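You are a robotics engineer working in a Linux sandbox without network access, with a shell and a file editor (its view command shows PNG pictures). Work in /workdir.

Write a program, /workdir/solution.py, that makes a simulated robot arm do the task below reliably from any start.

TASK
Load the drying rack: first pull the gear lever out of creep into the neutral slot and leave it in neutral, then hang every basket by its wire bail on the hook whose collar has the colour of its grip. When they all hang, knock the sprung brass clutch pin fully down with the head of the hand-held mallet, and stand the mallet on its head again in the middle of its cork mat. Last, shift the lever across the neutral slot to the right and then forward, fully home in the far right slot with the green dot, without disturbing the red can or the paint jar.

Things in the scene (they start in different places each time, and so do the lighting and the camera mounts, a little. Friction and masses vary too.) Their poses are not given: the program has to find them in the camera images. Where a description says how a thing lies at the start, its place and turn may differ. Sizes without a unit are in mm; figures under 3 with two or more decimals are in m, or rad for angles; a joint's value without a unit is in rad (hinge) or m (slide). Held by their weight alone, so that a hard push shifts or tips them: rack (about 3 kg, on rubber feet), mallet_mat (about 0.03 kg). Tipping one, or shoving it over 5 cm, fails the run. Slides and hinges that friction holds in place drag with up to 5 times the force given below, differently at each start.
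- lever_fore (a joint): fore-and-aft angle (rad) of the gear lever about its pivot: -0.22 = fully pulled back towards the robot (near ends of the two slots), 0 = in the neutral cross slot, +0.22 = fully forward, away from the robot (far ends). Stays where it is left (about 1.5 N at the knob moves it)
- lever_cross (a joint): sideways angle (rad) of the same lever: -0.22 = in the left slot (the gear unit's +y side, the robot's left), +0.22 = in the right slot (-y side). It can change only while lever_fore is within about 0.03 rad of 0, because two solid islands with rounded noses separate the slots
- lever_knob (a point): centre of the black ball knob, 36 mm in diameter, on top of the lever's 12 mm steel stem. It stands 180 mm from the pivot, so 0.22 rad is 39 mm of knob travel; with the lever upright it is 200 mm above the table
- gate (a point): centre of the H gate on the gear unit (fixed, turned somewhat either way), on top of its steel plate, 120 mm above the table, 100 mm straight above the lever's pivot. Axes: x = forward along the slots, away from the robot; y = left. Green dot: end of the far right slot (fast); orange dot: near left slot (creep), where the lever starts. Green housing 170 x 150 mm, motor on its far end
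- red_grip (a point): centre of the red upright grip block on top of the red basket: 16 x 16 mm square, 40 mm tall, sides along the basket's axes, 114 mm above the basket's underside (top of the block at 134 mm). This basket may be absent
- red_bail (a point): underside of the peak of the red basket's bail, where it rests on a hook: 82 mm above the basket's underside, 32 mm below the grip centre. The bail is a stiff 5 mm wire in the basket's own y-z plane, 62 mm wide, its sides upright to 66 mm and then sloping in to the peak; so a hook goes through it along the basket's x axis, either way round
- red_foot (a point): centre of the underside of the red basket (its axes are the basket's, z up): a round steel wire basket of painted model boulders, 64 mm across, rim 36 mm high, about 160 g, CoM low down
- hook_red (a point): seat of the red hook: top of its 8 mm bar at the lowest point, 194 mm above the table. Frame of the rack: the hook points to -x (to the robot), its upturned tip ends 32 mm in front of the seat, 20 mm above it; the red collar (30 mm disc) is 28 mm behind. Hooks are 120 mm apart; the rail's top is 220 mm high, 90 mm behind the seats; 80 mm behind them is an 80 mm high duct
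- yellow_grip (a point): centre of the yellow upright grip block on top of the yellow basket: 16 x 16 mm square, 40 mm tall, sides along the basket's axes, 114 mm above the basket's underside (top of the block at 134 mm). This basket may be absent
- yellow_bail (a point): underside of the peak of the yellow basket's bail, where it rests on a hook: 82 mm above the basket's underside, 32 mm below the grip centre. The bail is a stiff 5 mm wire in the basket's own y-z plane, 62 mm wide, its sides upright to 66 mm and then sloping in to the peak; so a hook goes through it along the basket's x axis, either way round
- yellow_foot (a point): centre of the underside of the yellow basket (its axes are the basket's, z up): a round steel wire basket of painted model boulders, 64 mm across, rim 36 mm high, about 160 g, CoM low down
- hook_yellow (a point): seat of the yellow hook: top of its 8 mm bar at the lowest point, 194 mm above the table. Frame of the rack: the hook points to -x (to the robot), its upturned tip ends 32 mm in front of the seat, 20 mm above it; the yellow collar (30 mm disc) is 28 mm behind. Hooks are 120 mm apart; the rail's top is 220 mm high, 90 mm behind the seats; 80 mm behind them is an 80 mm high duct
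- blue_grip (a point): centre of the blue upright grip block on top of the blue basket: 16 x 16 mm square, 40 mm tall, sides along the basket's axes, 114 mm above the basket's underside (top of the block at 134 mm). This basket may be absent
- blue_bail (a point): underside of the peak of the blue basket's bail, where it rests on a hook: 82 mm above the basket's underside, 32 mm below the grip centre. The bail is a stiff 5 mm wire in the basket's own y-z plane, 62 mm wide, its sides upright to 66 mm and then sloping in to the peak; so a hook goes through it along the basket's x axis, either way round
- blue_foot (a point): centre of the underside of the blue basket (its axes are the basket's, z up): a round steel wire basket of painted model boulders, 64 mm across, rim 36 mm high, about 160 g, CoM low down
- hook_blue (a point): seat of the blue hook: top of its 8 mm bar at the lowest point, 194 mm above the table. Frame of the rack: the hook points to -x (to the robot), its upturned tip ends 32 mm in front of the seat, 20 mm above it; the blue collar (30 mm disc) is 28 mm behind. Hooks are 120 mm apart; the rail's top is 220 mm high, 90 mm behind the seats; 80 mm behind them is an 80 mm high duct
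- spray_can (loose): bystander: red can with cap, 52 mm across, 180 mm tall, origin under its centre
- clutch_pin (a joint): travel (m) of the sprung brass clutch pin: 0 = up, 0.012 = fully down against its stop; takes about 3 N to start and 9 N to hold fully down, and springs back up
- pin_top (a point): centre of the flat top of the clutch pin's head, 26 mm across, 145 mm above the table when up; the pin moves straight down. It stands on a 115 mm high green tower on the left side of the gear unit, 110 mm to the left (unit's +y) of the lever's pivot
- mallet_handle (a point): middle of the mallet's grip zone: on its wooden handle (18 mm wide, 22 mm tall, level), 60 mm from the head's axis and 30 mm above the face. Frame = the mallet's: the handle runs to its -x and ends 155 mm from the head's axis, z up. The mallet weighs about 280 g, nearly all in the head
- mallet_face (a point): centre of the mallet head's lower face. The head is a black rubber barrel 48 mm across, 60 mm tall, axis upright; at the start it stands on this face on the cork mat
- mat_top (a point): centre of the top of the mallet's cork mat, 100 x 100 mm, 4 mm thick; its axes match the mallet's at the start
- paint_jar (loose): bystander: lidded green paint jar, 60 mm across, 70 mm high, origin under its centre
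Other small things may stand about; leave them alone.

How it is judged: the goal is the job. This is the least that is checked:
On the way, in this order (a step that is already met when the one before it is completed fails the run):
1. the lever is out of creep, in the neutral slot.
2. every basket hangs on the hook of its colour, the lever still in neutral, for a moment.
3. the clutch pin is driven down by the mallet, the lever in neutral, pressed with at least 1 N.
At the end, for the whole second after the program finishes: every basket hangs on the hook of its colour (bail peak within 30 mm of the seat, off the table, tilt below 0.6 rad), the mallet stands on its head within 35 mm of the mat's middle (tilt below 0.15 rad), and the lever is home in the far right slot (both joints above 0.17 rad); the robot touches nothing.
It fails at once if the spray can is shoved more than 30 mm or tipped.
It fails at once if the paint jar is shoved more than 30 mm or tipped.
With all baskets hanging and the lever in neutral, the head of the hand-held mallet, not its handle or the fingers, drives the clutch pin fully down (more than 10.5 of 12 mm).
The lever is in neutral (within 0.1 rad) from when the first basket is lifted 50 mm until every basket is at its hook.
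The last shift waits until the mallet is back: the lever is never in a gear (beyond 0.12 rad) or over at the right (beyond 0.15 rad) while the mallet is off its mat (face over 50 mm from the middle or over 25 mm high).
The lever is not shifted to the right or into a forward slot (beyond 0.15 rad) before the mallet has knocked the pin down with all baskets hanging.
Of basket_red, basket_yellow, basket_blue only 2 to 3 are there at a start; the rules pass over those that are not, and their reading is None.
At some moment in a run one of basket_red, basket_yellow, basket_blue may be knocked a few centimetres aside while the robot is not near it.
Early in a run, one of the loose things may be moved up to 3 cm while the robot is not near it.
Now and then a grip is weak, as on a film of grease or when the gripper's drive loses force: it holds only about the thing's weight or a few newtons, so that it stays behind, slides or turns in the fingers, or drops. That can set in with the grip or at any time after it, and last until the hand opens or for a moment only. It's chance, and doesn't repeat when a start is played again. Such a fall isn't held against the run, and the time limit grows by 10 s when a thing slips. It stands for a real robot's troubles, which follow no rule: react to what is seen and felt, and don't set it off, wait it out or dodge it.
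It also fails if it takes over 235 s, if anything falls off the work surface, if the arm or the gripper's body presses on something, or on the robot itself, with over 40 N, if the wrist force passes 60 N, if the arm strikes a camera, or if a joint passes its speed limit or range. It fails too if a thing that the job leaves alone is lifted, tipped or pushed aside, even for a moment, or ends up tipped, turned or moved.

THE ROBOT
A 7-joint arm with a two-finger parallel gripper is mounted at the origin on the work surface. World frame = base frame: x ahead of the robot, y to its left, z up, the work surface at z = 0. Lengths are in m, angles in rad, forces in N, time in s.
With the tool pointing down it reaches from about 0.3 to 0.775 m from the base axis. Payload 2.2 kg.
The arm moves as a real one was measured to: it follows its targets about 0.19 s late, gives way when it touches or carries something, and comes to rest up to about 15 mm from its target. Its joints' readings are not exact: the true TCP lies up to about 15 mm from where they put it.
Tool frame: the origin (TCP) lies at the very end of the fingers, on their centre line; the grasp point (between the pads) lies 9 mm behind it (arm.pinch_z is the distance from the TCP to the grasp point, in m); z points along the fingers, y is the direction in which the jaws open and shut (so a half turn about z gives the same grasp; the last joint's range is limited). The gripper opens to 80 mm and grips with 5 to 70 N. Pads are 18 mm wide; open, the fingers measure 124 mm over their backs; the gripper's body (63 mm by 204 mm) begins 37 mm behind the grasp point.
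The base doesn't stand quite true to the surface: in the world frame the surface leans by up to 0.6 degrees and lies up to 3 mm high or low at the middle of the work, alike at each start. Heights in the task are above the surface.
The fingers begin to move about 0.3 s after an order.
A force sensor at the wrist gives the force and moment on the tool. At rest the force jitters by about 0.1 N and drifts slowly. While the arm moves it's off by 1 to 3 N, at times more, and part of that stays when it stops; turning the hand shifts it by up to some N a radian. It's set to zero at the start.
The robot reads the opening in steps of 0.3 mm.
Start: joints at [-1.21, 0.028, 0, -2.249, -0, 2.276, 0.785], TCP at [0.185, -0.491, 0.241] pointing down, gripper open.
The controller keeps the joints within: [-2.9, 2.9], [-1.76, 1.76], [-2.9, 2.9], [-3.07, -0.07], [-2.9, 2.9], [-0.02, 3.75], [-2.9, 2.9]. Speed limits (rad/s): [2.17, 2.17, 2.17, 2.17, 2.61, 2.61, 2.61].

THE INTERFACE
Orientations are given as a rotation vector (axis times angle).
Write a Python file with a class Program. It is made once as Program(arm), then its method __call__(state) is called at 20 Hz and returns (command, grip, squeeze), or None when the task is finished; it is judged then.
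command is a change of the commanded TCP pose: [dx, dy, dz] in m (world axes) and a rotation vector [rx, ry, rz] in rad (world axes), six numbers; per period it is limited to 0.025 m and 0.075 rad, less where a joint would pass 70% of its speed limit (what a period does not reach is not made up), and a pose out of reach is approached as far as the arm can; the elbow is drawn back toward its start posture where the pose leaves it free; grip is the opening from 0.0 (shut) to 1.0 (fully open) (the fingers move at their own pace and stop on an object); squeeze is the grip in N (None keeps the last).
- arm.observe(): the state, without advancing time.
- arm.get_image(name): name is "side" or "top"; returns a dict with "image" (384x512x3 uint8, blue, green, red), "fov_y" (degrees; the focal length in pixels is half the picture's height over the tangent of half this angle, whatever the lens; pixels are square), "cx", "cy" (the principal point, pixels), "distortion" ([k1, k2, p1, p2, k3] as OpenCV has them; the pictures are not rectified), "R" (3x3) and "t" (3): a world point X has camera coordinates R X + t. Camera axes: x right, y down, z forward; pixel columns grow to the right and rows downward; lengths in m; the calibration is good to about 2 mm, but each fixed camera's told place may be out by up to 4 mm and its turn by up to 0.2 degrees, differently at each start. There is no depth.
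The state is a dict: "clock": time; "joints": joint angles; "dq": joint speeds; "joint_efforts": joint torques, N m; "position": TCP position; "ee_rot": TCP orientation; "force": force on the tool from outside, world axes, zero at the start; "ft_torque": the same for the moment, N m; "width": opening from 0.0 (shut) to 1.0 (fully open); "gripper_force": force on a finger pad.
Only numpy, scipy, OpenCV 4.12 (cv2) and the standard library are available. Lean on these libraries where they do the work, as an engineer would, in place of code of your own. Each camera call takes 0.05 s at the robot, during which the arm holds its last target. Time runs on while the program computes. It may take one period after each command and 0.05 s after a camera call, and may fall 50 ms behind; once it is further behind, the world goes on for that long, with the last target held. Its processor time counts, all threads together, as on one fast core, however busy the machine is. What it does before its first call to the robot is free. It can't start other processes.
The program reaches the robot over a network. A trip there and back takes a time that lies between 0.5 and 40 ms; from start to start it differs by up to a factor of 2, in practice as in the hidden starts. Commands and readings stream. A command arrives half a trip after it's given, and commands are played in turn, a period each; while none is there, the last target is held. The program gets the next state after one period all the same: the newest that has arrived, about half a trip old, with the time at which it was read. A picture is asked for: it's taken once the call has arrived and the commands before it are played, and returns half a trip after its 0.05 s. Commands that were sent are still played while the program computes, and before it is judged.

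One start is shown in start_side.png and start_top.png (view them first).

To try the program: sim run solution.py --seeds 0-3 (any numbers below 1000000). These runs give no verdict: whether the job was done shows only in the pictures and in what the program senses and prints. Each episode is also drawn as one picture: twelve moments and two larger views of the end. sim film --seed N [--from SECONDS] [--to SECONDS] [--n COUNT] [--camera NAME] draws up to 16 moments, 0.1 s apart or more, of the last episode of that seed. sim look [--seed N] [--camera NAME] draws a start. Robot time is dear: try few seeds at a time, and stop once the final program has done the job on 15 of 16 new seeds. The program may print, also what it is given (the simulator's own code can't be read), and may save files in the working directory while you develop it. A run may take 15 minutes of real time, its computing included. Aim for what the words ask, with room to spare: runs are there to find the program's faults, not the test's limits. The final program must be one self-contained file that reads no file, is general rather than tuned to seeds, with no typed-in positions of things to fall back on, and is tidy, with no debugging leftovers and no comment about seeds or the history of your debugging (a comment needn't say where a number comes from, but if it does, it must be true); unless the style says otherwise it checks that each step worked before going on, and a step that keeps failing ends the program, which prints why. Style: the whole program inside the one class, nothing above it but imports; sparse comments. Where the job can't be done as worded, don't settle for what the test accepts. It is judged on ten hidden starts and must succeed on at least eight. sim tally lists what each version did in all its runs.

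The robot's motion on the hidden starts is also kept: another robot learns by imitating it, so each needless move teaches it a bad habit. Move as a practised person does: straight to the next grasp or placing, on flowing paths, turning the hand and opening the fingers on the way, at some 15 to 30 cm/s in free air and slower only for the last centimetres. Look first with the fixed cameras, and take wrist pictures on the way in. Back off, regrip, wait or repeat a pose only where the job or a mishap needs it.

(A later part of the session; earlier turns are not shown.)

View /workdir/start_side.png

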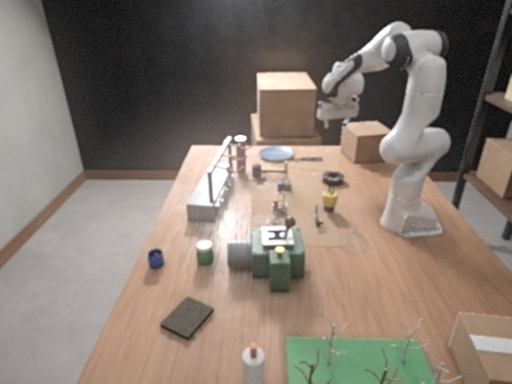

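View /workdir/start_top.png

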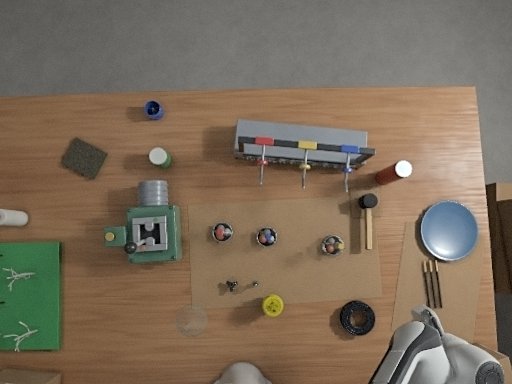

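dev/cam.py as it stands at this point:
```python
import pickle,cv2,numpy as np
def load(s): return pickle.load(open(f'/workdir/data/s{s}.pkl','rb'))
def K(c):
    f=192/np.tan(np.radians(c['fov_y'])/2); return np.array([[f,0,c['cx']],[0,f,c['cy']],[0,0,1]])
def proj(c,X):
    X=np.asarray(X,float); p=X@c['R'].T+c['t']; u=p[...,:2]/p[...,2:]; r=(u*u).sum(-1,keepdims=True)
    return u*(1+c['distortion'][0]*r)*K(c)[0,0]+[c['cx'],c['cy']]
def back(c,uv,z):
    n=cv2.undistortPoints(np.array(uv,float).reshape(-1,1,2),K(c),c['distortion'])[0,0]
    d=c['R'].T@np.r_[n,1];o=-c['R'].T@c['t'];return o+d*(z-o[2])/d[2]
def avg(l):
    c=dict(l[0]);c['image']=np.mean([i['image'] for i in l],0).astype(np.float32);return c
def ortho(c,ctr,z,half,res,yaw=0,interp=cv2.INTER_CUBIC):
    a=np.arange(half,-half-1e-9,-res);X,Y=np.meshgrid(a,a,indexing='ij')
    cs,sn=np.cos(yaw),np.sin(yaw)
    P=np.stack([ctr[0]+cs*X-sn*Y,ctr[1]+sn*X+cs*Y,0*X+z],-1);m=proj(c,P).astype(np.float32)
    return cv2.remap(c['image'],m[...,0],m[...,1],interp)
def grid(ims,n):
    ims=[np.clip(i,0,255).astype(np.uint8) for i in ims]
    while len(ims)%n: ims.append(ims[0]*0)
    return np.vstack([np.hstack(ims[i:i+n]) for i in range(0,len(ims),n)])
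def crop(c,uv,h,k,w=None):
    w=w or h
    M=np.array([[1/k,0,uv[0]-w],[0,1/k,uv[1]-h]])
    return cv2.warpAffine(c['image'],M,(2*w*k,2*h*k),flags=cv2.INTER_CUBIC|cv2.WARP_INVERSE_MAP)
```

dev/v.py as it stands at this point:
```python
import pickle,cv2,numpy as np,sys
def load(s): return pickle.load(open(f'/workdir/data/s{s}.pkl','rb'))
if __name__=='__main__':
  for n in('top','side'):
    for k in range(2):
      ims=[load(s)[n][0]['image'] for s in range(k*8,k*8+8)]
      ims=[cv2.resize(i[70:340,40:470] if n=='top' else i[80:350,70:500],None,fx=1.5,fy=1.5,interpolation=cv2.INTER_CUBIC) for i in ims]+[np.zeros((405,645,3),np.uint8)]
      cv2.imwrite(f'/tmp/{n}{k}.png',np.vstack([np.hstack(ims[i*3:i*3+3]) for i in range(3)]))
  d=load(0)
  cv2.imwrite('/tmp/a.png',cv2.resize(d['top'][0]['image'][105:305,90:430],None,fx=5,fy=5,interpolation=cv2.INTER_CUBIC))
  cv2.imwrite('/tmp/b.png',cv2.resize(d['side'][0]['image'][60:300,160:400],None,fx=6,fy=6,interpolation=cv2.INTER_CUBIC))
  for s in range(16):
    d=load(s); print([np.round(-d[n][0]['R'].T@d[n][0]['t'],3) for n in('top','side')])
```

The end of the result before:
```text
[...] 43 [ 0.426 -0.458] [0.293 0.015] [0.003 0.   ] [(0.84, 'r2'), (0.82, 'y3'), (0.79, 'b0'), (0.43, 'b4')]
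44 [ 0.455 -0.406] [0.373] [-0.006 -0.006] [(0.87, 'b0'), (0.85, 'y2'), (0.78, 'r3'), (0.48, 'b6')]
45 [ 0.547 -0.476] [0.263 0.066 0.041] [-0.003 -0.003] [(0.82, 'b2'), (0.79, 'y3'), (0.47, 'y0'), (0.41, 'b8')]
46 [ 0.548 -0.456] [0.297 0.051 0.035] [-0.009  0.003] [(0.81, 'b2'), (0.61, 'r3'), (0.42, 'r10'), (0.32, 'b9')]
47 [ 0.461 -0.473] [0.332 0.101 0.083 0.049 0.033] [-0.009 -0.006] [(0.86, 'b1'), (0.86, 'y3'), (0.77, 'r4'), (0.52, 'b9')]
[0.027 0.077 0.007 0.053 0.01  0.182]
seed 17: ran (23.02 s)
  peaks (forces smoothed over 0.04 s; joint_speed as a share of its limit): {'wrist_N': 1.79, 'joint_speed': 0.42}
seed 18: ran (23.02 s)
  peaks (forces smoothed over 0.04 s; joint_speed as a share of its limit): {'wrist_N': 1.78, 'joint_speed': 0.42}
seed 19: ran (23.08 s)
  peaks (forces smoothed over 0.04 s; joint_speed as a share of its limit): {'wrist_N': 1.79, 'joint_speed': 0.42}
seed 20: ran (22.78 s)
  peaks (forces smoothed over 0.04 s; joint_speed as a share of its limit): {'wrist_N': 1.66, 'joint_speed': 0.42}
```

```bash
cd /workdir/dev; export OMP_NUM_THREADS=1; cat > t3.py <<'E'
from cam import *
exec(open('p0.py').read()+open('pv.py').read()+open('pc.py').read())
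class A:
    def get_image(s,n): return s.d
P=Program();P.arm=A();np.set_printoptions(precision=2,suppress=True,linewidth=200)
S=['p1','p2','p17','p18','p19','p20'];O=[]
for k,s in enumerate(S):
    D=load(s)
    for h in D['shots'][1:]:
        P.arm.d=h['top'];c=P._picture();st=h['state'];dq=st['dq']*('before' in h);q=st['joints']-.04*dq;T=P._frames(q)[-1]
        cap=P._see_cap(c,T);lab=P._see_label(c,T)
        depth=(c['R']@(T[:3]@np.r_[P.CAP,1])+c['t'])[2]
        O.append((k,c,q,dq,cap,lab,depth,st,st['clock']-h.get('before',st)['clock']))
    print(s,''.join('.clb'[(o[4] is not None)+2*(o[5] is not None)] for o in O if o[0]==k),np.array([o[8]*1e3 for o in O if o[0]==k]).round())
def res(x,pr=False):
    g=x[:12];r=[]
    for k,c,q,dq,cap,lab,depth,st,dt in O:
        y=x[12+14*k:26+14*k];T=P._frames(q+y[:7]*1e-3+dq*y[13]*1e-3+g[5:12]*st['joint_efforts']*1e-4)[-1];e=[]
        def pj(p):
            X=T[:3]@np.r_[p,1];X=X+np.cross(y[10:13]*1e-3,X-c['eye'])+y[7:10]*1e-3;return P._project(c,X),(c['R']@X+c['t'])[2]
        if cap: u,d=pj((0,0,-.298+g[0]*1e-3));e+=[*((u-cap[0])*d/c['f']*1e3/.3),((32+g[1])-cap[1]*1e3*d/depth)/.12]
        if lab is not None: u,d=pj(P.LABEL+g[2:5]*1e-3);e+=[*((u-lab)*d/c['f']*1e3/.3)]
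        r+=e
        if pr and k in(2,5): print(k,T[:3,3],round(np.abs(dq).max(),2),np.array(e)*.3)
    if pr: print(np.std(r))
    return np.r_[r,(x[12:].reshape(-1,14)/([5]*7+[2]*3+[1.7]*3+[40])).ravel(),g[5:]/SG]
for SG in(1e-3,2):
  r=least_squares(res,np.zeros(12+14*len(S)),loss='soft_l1',max_nfev=15);print(r.cost,r.x[:12]);print(r.x[12:].reshape(-1,14))
res(r.x,True)
E
python3 t3.py
```

```text
p1 .cb.lbcclbc [0. 0. 0. 0. 0. 0. 0. 0. 0. 0. 0.]
p2 ..l.lbccbb. [0. 0. 0. 0. 0. 0. 0. 0. 0. 0. 0.]
p17 ..ccbllcllbbbcccbbbbbc [75. 83. 83. 83. 75. 75. 75. 83. 83. 83. 75. 75. 83. 83. 83. 75. 75. 83. 83. 83. 75. 75.]
p18 ....bll...bbbcbcbbbbbb [75. 75. 75. 75. 75. 83. 83. 83. 83. 83. 83. 75. 75. 75. 75. 75. 75. 83. 83. 83. 83. 83.]
p19 ...bb.l..llbb.ccbblbbc [75. 83. 83. 83. 75. 83. 83. 83. 83. 83. 83. 83. 83. 83. 83. 75. 83. 83. 83. 75. 83. 83.]
p20 ..ccbbl..lbbbcccbbbbb. [75. 67. 67. 67. 75. 67. 67. 67. 75. 67. 67. 75. 67. 67. 67. 75. 67. 67. 75. 67. 67. 67.]
380.89023636054105 [ 5.75  1.78 -0.57  1.94 -1.41 -0.   -0.   -0.   -0.   -0.   -0.    0.  ]
[[  6.04   2.26  -2.79  -3.97  11.45  -0.28  -0.16  -1.75  -0.77  -2.82   8.11   1.53   0.82   0.  ]
 [  3.27   3.8   -0.09  -1.05   9.18   0.09  -0.52   2.93  -0.47  -0.35   1.81  -0.03   0.77   0.  ]
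 [  7.07  -0.89  -2.88  -4.68  15.38   0.81   2.8   -1.99   3.24  -1.98   1.44   1.81   0.37 -13.78]
 [  1.89   5.63   1.72  -1.77   9.81   0.69  -3.01  -0.02  -0.57  -2.21   2.37   0.59   0.45 -20.59]
 [  4.42   1.15   1.79  -3.95  14.36   1.21   0.34   1.86   1.14  -4.28   1.67  -0.35   0.63 -20.46]
 [  5.5    0.73  -2.15  -4.85  10.93   0.73   0.54   1.04  -1.28   2.34  -0.24   1.15   1.84 -11.95]]
331.036642406296 [ 6.63  1.86  0.19  2.74 -0.32  3.8  -3.18 -0.22 -3.57 -0.28 -0.21 -0.03]
[[  3.46  -2.85   2.02  -0.39  23.28   1.41  -1.44  -2.29   0.73  -0.43   6.35   0.64   0.14   0.  ]
 [  3.31  -2.92   2.36   3.76  20.01   0.76   0.1    1.91   0.61   0.96   0.29  -1.46   0.09   0.  ]
 [  6.16  -5.03   0.43   1.46  25.66   2.55   4.02  -2.77   4.24  -0.55  -0.03   1.43  -0.18 -13.19]
 [  1.4   -0.19   5.06   2.23  20.86   1.64  -7.35  -0.28   0.55  -0.74   0.66   0.24  -0.02 -20.87]
 [  5.21  -1.8    3.29   1.66  22.89   3.81   0.63   0.99   2.14  -1.62   0.11  -0.63  -0.15 -21.58]
 [  5.22  -2.56   1.22   1.86  20.83   2.36   1.76   0.04  -0.11   3.78  -2.35   0.73   0.47 -11.7 ]]
2 [ 0.34 -0.36  0.25] 0.5 []
2 [ 0.4  -0.3   0.26] 0.06 []
2 [ 0.43 -0.18  0.26] 0.46 [-2.22  0.51 -0.95]
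2 [ 0.43 -0.1   0.27] 0.11 [ 0.07  0.32 -0.2 ]
2 [0.43 0.02 0.26] 0.56 [ 0.2   0.12 -0.63  0.18  0.1 ]
2 [0.42 0.1  0.27] 0.14 [-0.42 -0.01]
2 [0.41 0.22 0.26] 0.61 [-0.11 -0.03]
2 [0.41 0.3  0.26] 0.14 [ 1.17  0.32 -1.01]
2 [0.41 0.3  0.26] 0.9 [-0.22 -0.23]
2 [0.41 0.3  0.26] 0.05 [-0.09  0.07]
2 [0.46 0.18 0.24] 0.41 [-0.53  0.24 -0.45 -0.2   0.18]
2 [0.48 0.11 0.24] 0.0 [-0.07 -0.04 -0.34  0.23 -0.02]
2 [ 0.46 -0.04  0.23] 0.68 [ 0.64 -0.05  0.11  0.31  0.23]
2 [ 0.45 -0.09  0.23] 0.04 [-0.29  0.06 -0.71]
2 [ 0.54 -0.12  0.26] 1.04 [ 0.02 -1.34 -0.14]
2 [ 0.62 -0.14  0.26] 0.02 [ 0.05 -0.26  2.63]
2 [0.63 0.03 0.26] 0.42 [ 0.36 -0.57  1.96  0.2   0.  ]
2 [0.62 0.11 0.26] 0.01 [-0.16 -0.29  1.24 -0.13 -0.14]
2 [0.53 0.05 0.25] 0.84 [0.7  1.09 0.26 0.63 0.86]
2 [0.45 0.01 0.25] 0.0 [-0.27 -0.07 -0.39  0.09 -0.25]
2 [ 0.44 -0.05  0.25] 0.39 [-0.56 -0.42 -0.66 -0.58 -0.04]
2 [ 0.43 -0.09  0.26] 0.03 [ 0.24 -0.27 -0.65]
5 [ 0.35 -0.36  0.25] 0.49 []
5 [ 0.4  -0.3   0.26] 0.06 []
5 [ 0.43 -0.18  0.26] 0.46 [-0.18  0.26 -1.02]
5 [ 0.43 -0.1   0.26] 0.1 [ 0.2  -0.03 -0.47]
5 [0.43 0.02 0.26] 0.55 [ 0.34  0.11 -0.81 -0.04 -0.25]
5 [0.42 0.1  0.27] 0.13 [-0.26  0.36 -0.7   0.02  0.13]
5 [0.41 0.22 0.26] 0.61 [-0.18 -0.11]
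5 [0.41 0.3  0.25] 0.14 []
5 [0.41 0.3  0.26] 0.9 []
5 [0.41 0.3  0.26] 0.05 [-0.19  0.16]
5 [0.46 0.18 0.24] 0.4 [-0.11  0.28  0.    0.03  0.12]
5 [0.48 0.11 0.23] 0.01 [-0.07 -0.27 -0.28  0.1   0.02]
5 [ 0.46 -0.04  0.23] 0.68 [-0.04 -0.3   0.38 -0.4  -0.43]
5 [ 0.45 -0.09  0.23] 0.04 [-0.22  0.06 -0.67]
5 [ 0.54 -0.12  0.26] 1.04 [-0.35  0.16  0.01]
5 [ 0.62 -0.14  0.26] 0.02 [-0.03 -0.17  2.94]
5 [0.63 0.02 0.26] 0.42 [ 0.02 -0.22  1.94  0.21  0.2 ]
5 [0.62 0.11 0.26] 0.01 [ 0.02 -0.12  1.82  0.12 -0.21]
5 [0.53 0.05 0.25] 0.84 [1.01 1.54 0.61 0.95 1.16]
5 [0.45 0.01 0.24] 0.0 [ 0.29 -0.35 -0.03  0.27 -0.35]
5 [ 0.44 -0.05  0.25] 0.39 [-0.02 -0.29 -0.15 -0.39  0.23]
5 [ 0.43 -0.09  0.26] 0.03 []
2.2512909638919147
```

```bash
cd /workdir/dev; export OMP_NUM_THREADS=1; cat > t4.py <<'E'
from cam import *
exec(open('p0.py').read()+open('pv.py').read()+open('pc.py').read())
class A:
    def get_image(s,n): return s.d
self=P=Program();P.arm=A();np.set_printoptions(precision=2,suppress=True,linewidth=200)
def rimf(cam,tool):
    ctr=np.array([0,0,-.295])
    for it in range(2):
        turn = np.linspace(0, 2 * np.pi, 36, endpoint=False)
        rays, radii = np.c_[np.cos(turn), np.sin(turn), 0 * turn], np.arange(.014, .05, .0002)
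        points = (rays[:, None] * radii[:, None] + ctr) @ tool[:3, :3].T + tool[:3, 3]
        grey = self._sample(cam, points).mean(2)
        dark, light = np.median(grey[:, :40]), np.median(grey.max(1))
        slope = gaussian_filter1d(grey, 4, axis=1, order=1)
        first = (grey[:,30:] > (dark*.6 + light*.4)).argmax(1)+30
        slope[abs(np.arange(len(radii)) - first[:, None]) > 10] = 0
        k=slope.argmax(1);ctr=ctr+2*(rays*radii[k,None]).mean(0)
    return self._project(cam,points[np.arange(36),k])
S=['p1','p2','p17','p18','p19','p20'];O=[];o=[]
for k,s in enumerate(S):
    for h in load(s)['shots'][1:]:
        P.arm.d=h['top'];c=P._picture();st=h['state'];dq=st['dq']*('before' in h);q=st['joints']-.055*dq;T=P._frames(q)[-1]
        if abs(dq).max()>.2: continue
        u=rimf(c,P._frames(np.r_[q[:6],np.pi/4])[-1]);lab=P._see_label(c,T)
        n=cv2.undistortPoints(u[:,None],K(c),c['distortion'])[:,0];rays=np.c_[n,np.ones(36)]@c['R']
        O.append((k,c,q,rays,lab,st))
        if k in(1,2):
            m=u.mean(0);im=crop(c,m,26,6)
            for p in u: cv2.circle(im,tuple(np.int32((p-m+26)*6)),1,(0,0,255),-1)
            o.append(im)
cv2.imwrite('/tmp/a.png',grid(o,6))
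def res(x,pr=False):
    g=x[:18]*1e-3;r=[];E=[]
    for k,c,q,rays,lab,st in O:
        y=x[18+13*k:31+13*k]*1e-3;q=q+y[:7]+g[11:18]*st['joint_efforts']*.1;F=P._frames(q);T=F[-1]
        W=P._frames(np.r_[q[:6],np.pi/4])[-1]
        R=W[:3,:3]@Rotation.from_rotvec([g[3]*10,g[4]*10,0]).as_matrix();p=W[:3]@np.r_[g[:3]+(0,0,-.295),1]
        eye=c['eye']-y[7:10];d=rays-np.cross(y[10:13],rays);a=(eye-p)@R;d=d@R;h=a-d*(a[2]/d[:,2:]);an=np.arctan2(h[:,1],h[:,0])
        e=(np.hypot(h[:,0],h[:,1])-.033-g[5]-g[9]*np.cos(2*an)-g[10]*np.cos(3*an))*1e3;r+=list(e/.8);E.append(e)
        if lab is not None:
            X=T[:3]@np.r_[P.LABEL+g[6:9],1];X=X+np.cross(y[10:13],X-c['eye'])+y[7:10];e=(P._project(c,X)-lab)*2.3;r+=list(e/.25)
            if pr: print(k,e,end=' ')
    if pr: print('\n',np.median(E,0),np.median(np.abs(E),1),np.median(E,1))
    return np.r_[r,(x[18:].reshape(-1,13)/([5]*7+[2]*3+[1.7]*3)).ravel(),x[11:18]/SG]
x=np.zeros(18+13*len(S))
for SG in(1e-3,np.array([.001,2,.001,2,.001,.001,.001])):
  r=least_squares(res,x,loss='soft_l1',max_nfev=14);x=r.x;print(r.cost,r.x[:18]);print(r.x[18:].reshape(-1,13))
res(r.x,True)
E
python3 t4.py
```

View /tmp/a.png

```text
2111.7891090268495 [ -0.13   3.11   5.17   4.15 -24.4    1.41  -1.37   2.99   0.18   0.92   0.44   0.    -0.    -0.    -0.    -0.    -0.    -0.  ]
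[[ 2.98  2.12  5.48 -5.7   1.76 -0.77 -2.51 -1.3   1.06 -1.15  4.62  1.38  0.02]
 [ 1.52 -1.52  6.26 -5.74  0.25 -2.04 -0.93  4.8  -0.03  0.71  0.49 -0.    0.16]
 [ 2.35  1.6   6.05 -5.33  1.24 -1.56  0.08 -2.57  2.55 -0.57  1.17  1.18 -0.28]
 [ 0.15 -0.19  6.55 -5.4  -1.33 -1.66  1.19  2.13 -1.91 -3.09  3.48  1.18  0.46]
 [ 5.15 -0.19  6.64 -5.24  3.73  0.43  1.7   3.59  0.94 -3.37 -0.04  0.79  0.04]
 [ 0.88 -0.68  6.33 -5.77 -1.25 -4.8   0.31  0.81 -1.9   2.02 -0.02  0.21  0.64]]
2102.669824219476 [  0.2    2.84   6.57   4.04 -24.27   1.41  -1.26   2.86   1.17   0.9    0.44   0.    -0.75  -0.    -2.84   0.    -0.    -0.  ]
[[ 3.24  0.3   4.53 -0.25  1.9   1.22 -2.52 -1.56  0.85  0.11  5.01  1.19  0.12]
 [ 1.71 -3.32  5.57 -0.34  0.87  0.05 -1.03  4.55 -0.16  2.03  0.72 -0.17  0.22]
 [ 2.64 -0.35  5.19  0.65  1.71 -0.07  0.31 -3.05  2.43  0.37  1.45  0.8  -0.23]
 [ 0.49 -2.13  5.68  0.17 -0.8  -0.24  0.7   1.7  -2.07 -1.93  3.78  0.81  0.53]
 [ 5.49 -2.14  5.81  0.46  4.43  2.08  1.99  3.16  0.83 -2.26  0.18  0.43  0.05]
 [ 1.08 -2.48  5.65 -0.09 -0.64 -2.84  0.41  0.54 -2.    3.19  0.17  0.05  0.68]]
0 [-0.16  0.12] 0 [0.08 0.14] 0 [ 0.04 -0.05] 0 [ 0.34 -0.03] 0 [-0.05 -0.06] 1 [0.19 0.54] 1 [ 0.06 -0.2 ] 1 [-0.08  0.03] 1 [-0.01 -0.01] 1 [-0.22 -0.34] 2 [-0.13  0.03] 2 [-0.11  0.12] 2 [0.11 0.06] 2 [0.19 0.03] 2 [ 0.04 -0.08] 3 [ 0.03 -0.12] 3 [ 0.09 -0.17] 3 [-0.03 -0.06] 3 [ 0.07 -0.09] 3 [-0.76  1.35] 4 [0.1  0.18] 4 [ 0.18 -0.14] 4 [ 0.13 -0.1 ] 4 [-0.18 -0.11] 5 [-0.03  0.3 ] 5 [-0.12 -0.18] 5 [-0.11  0.04] 5 [ 0.16 -0.07] 5 [-0.18  0.  ] 
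 [ 0.1   0.41  0.66  0.04 -0.36 -0.16  0.1   0.29  0.25  0.28 -0.04 -0.05 -0.02 -0.05 -0.07  0.07  0.03  0.14  0.05  0.07  0.08  0.05 -0.14 -0.06 -0.13 -0.01  0.21  0.19  0.38  0.14  0.1  -0.25 -0.76
 -0.35  0.14  0.14] [0.36 0.32 0.31 0.36 0.22 0.3  0.33 0.28 0.28 0.28 0.32 0.59 0.47 0.52 0.28 0.26 0.34 0.49 0.5  0.34 0.31 0.35 0.44 0.37 0.49 0.25 0.25 0.42 0.49 0.4  0.39 0.43 0.43 0.51 0.46 0.53 0.33 0.36 0.34
 0.46 0.25 0.26 0.35 0.41 0.34 0.49 0.48 0.54 0.37 0.32 0.42 0.36 0.36 0.38 0.38 0.62 0.38 0.33 0.19 0.27 0.4  0.39 0.53 0.31 0.36 0.56] [ 0.08  0.11  0.05 -0.14 -0.03 -0.02 -0.05 -0.14 -0.08 -0.08 -0.05  0.18  0.04  0.48  0.   -0.14  0.19 -0.2  -0.17 -0.06  0.06  0.07 -0.1   0.03  0.16 -0.14 -0.13  0.05 -0.21 -0.29 -0.04  0.1   0.03
  0.24  0.15  0.39 -0.11 -0.04  0.09  0.12 -0.19  0.03  0.    0.08  0.08  0.44  0.15 -0.18 -0.17  0.21  0.22  0.03  0.01  0.17  0.29 -0.27  0.17  0.16  0.01 -0.02  0.17 -0.18 -0.29  0.    0.08 -0.03]
```

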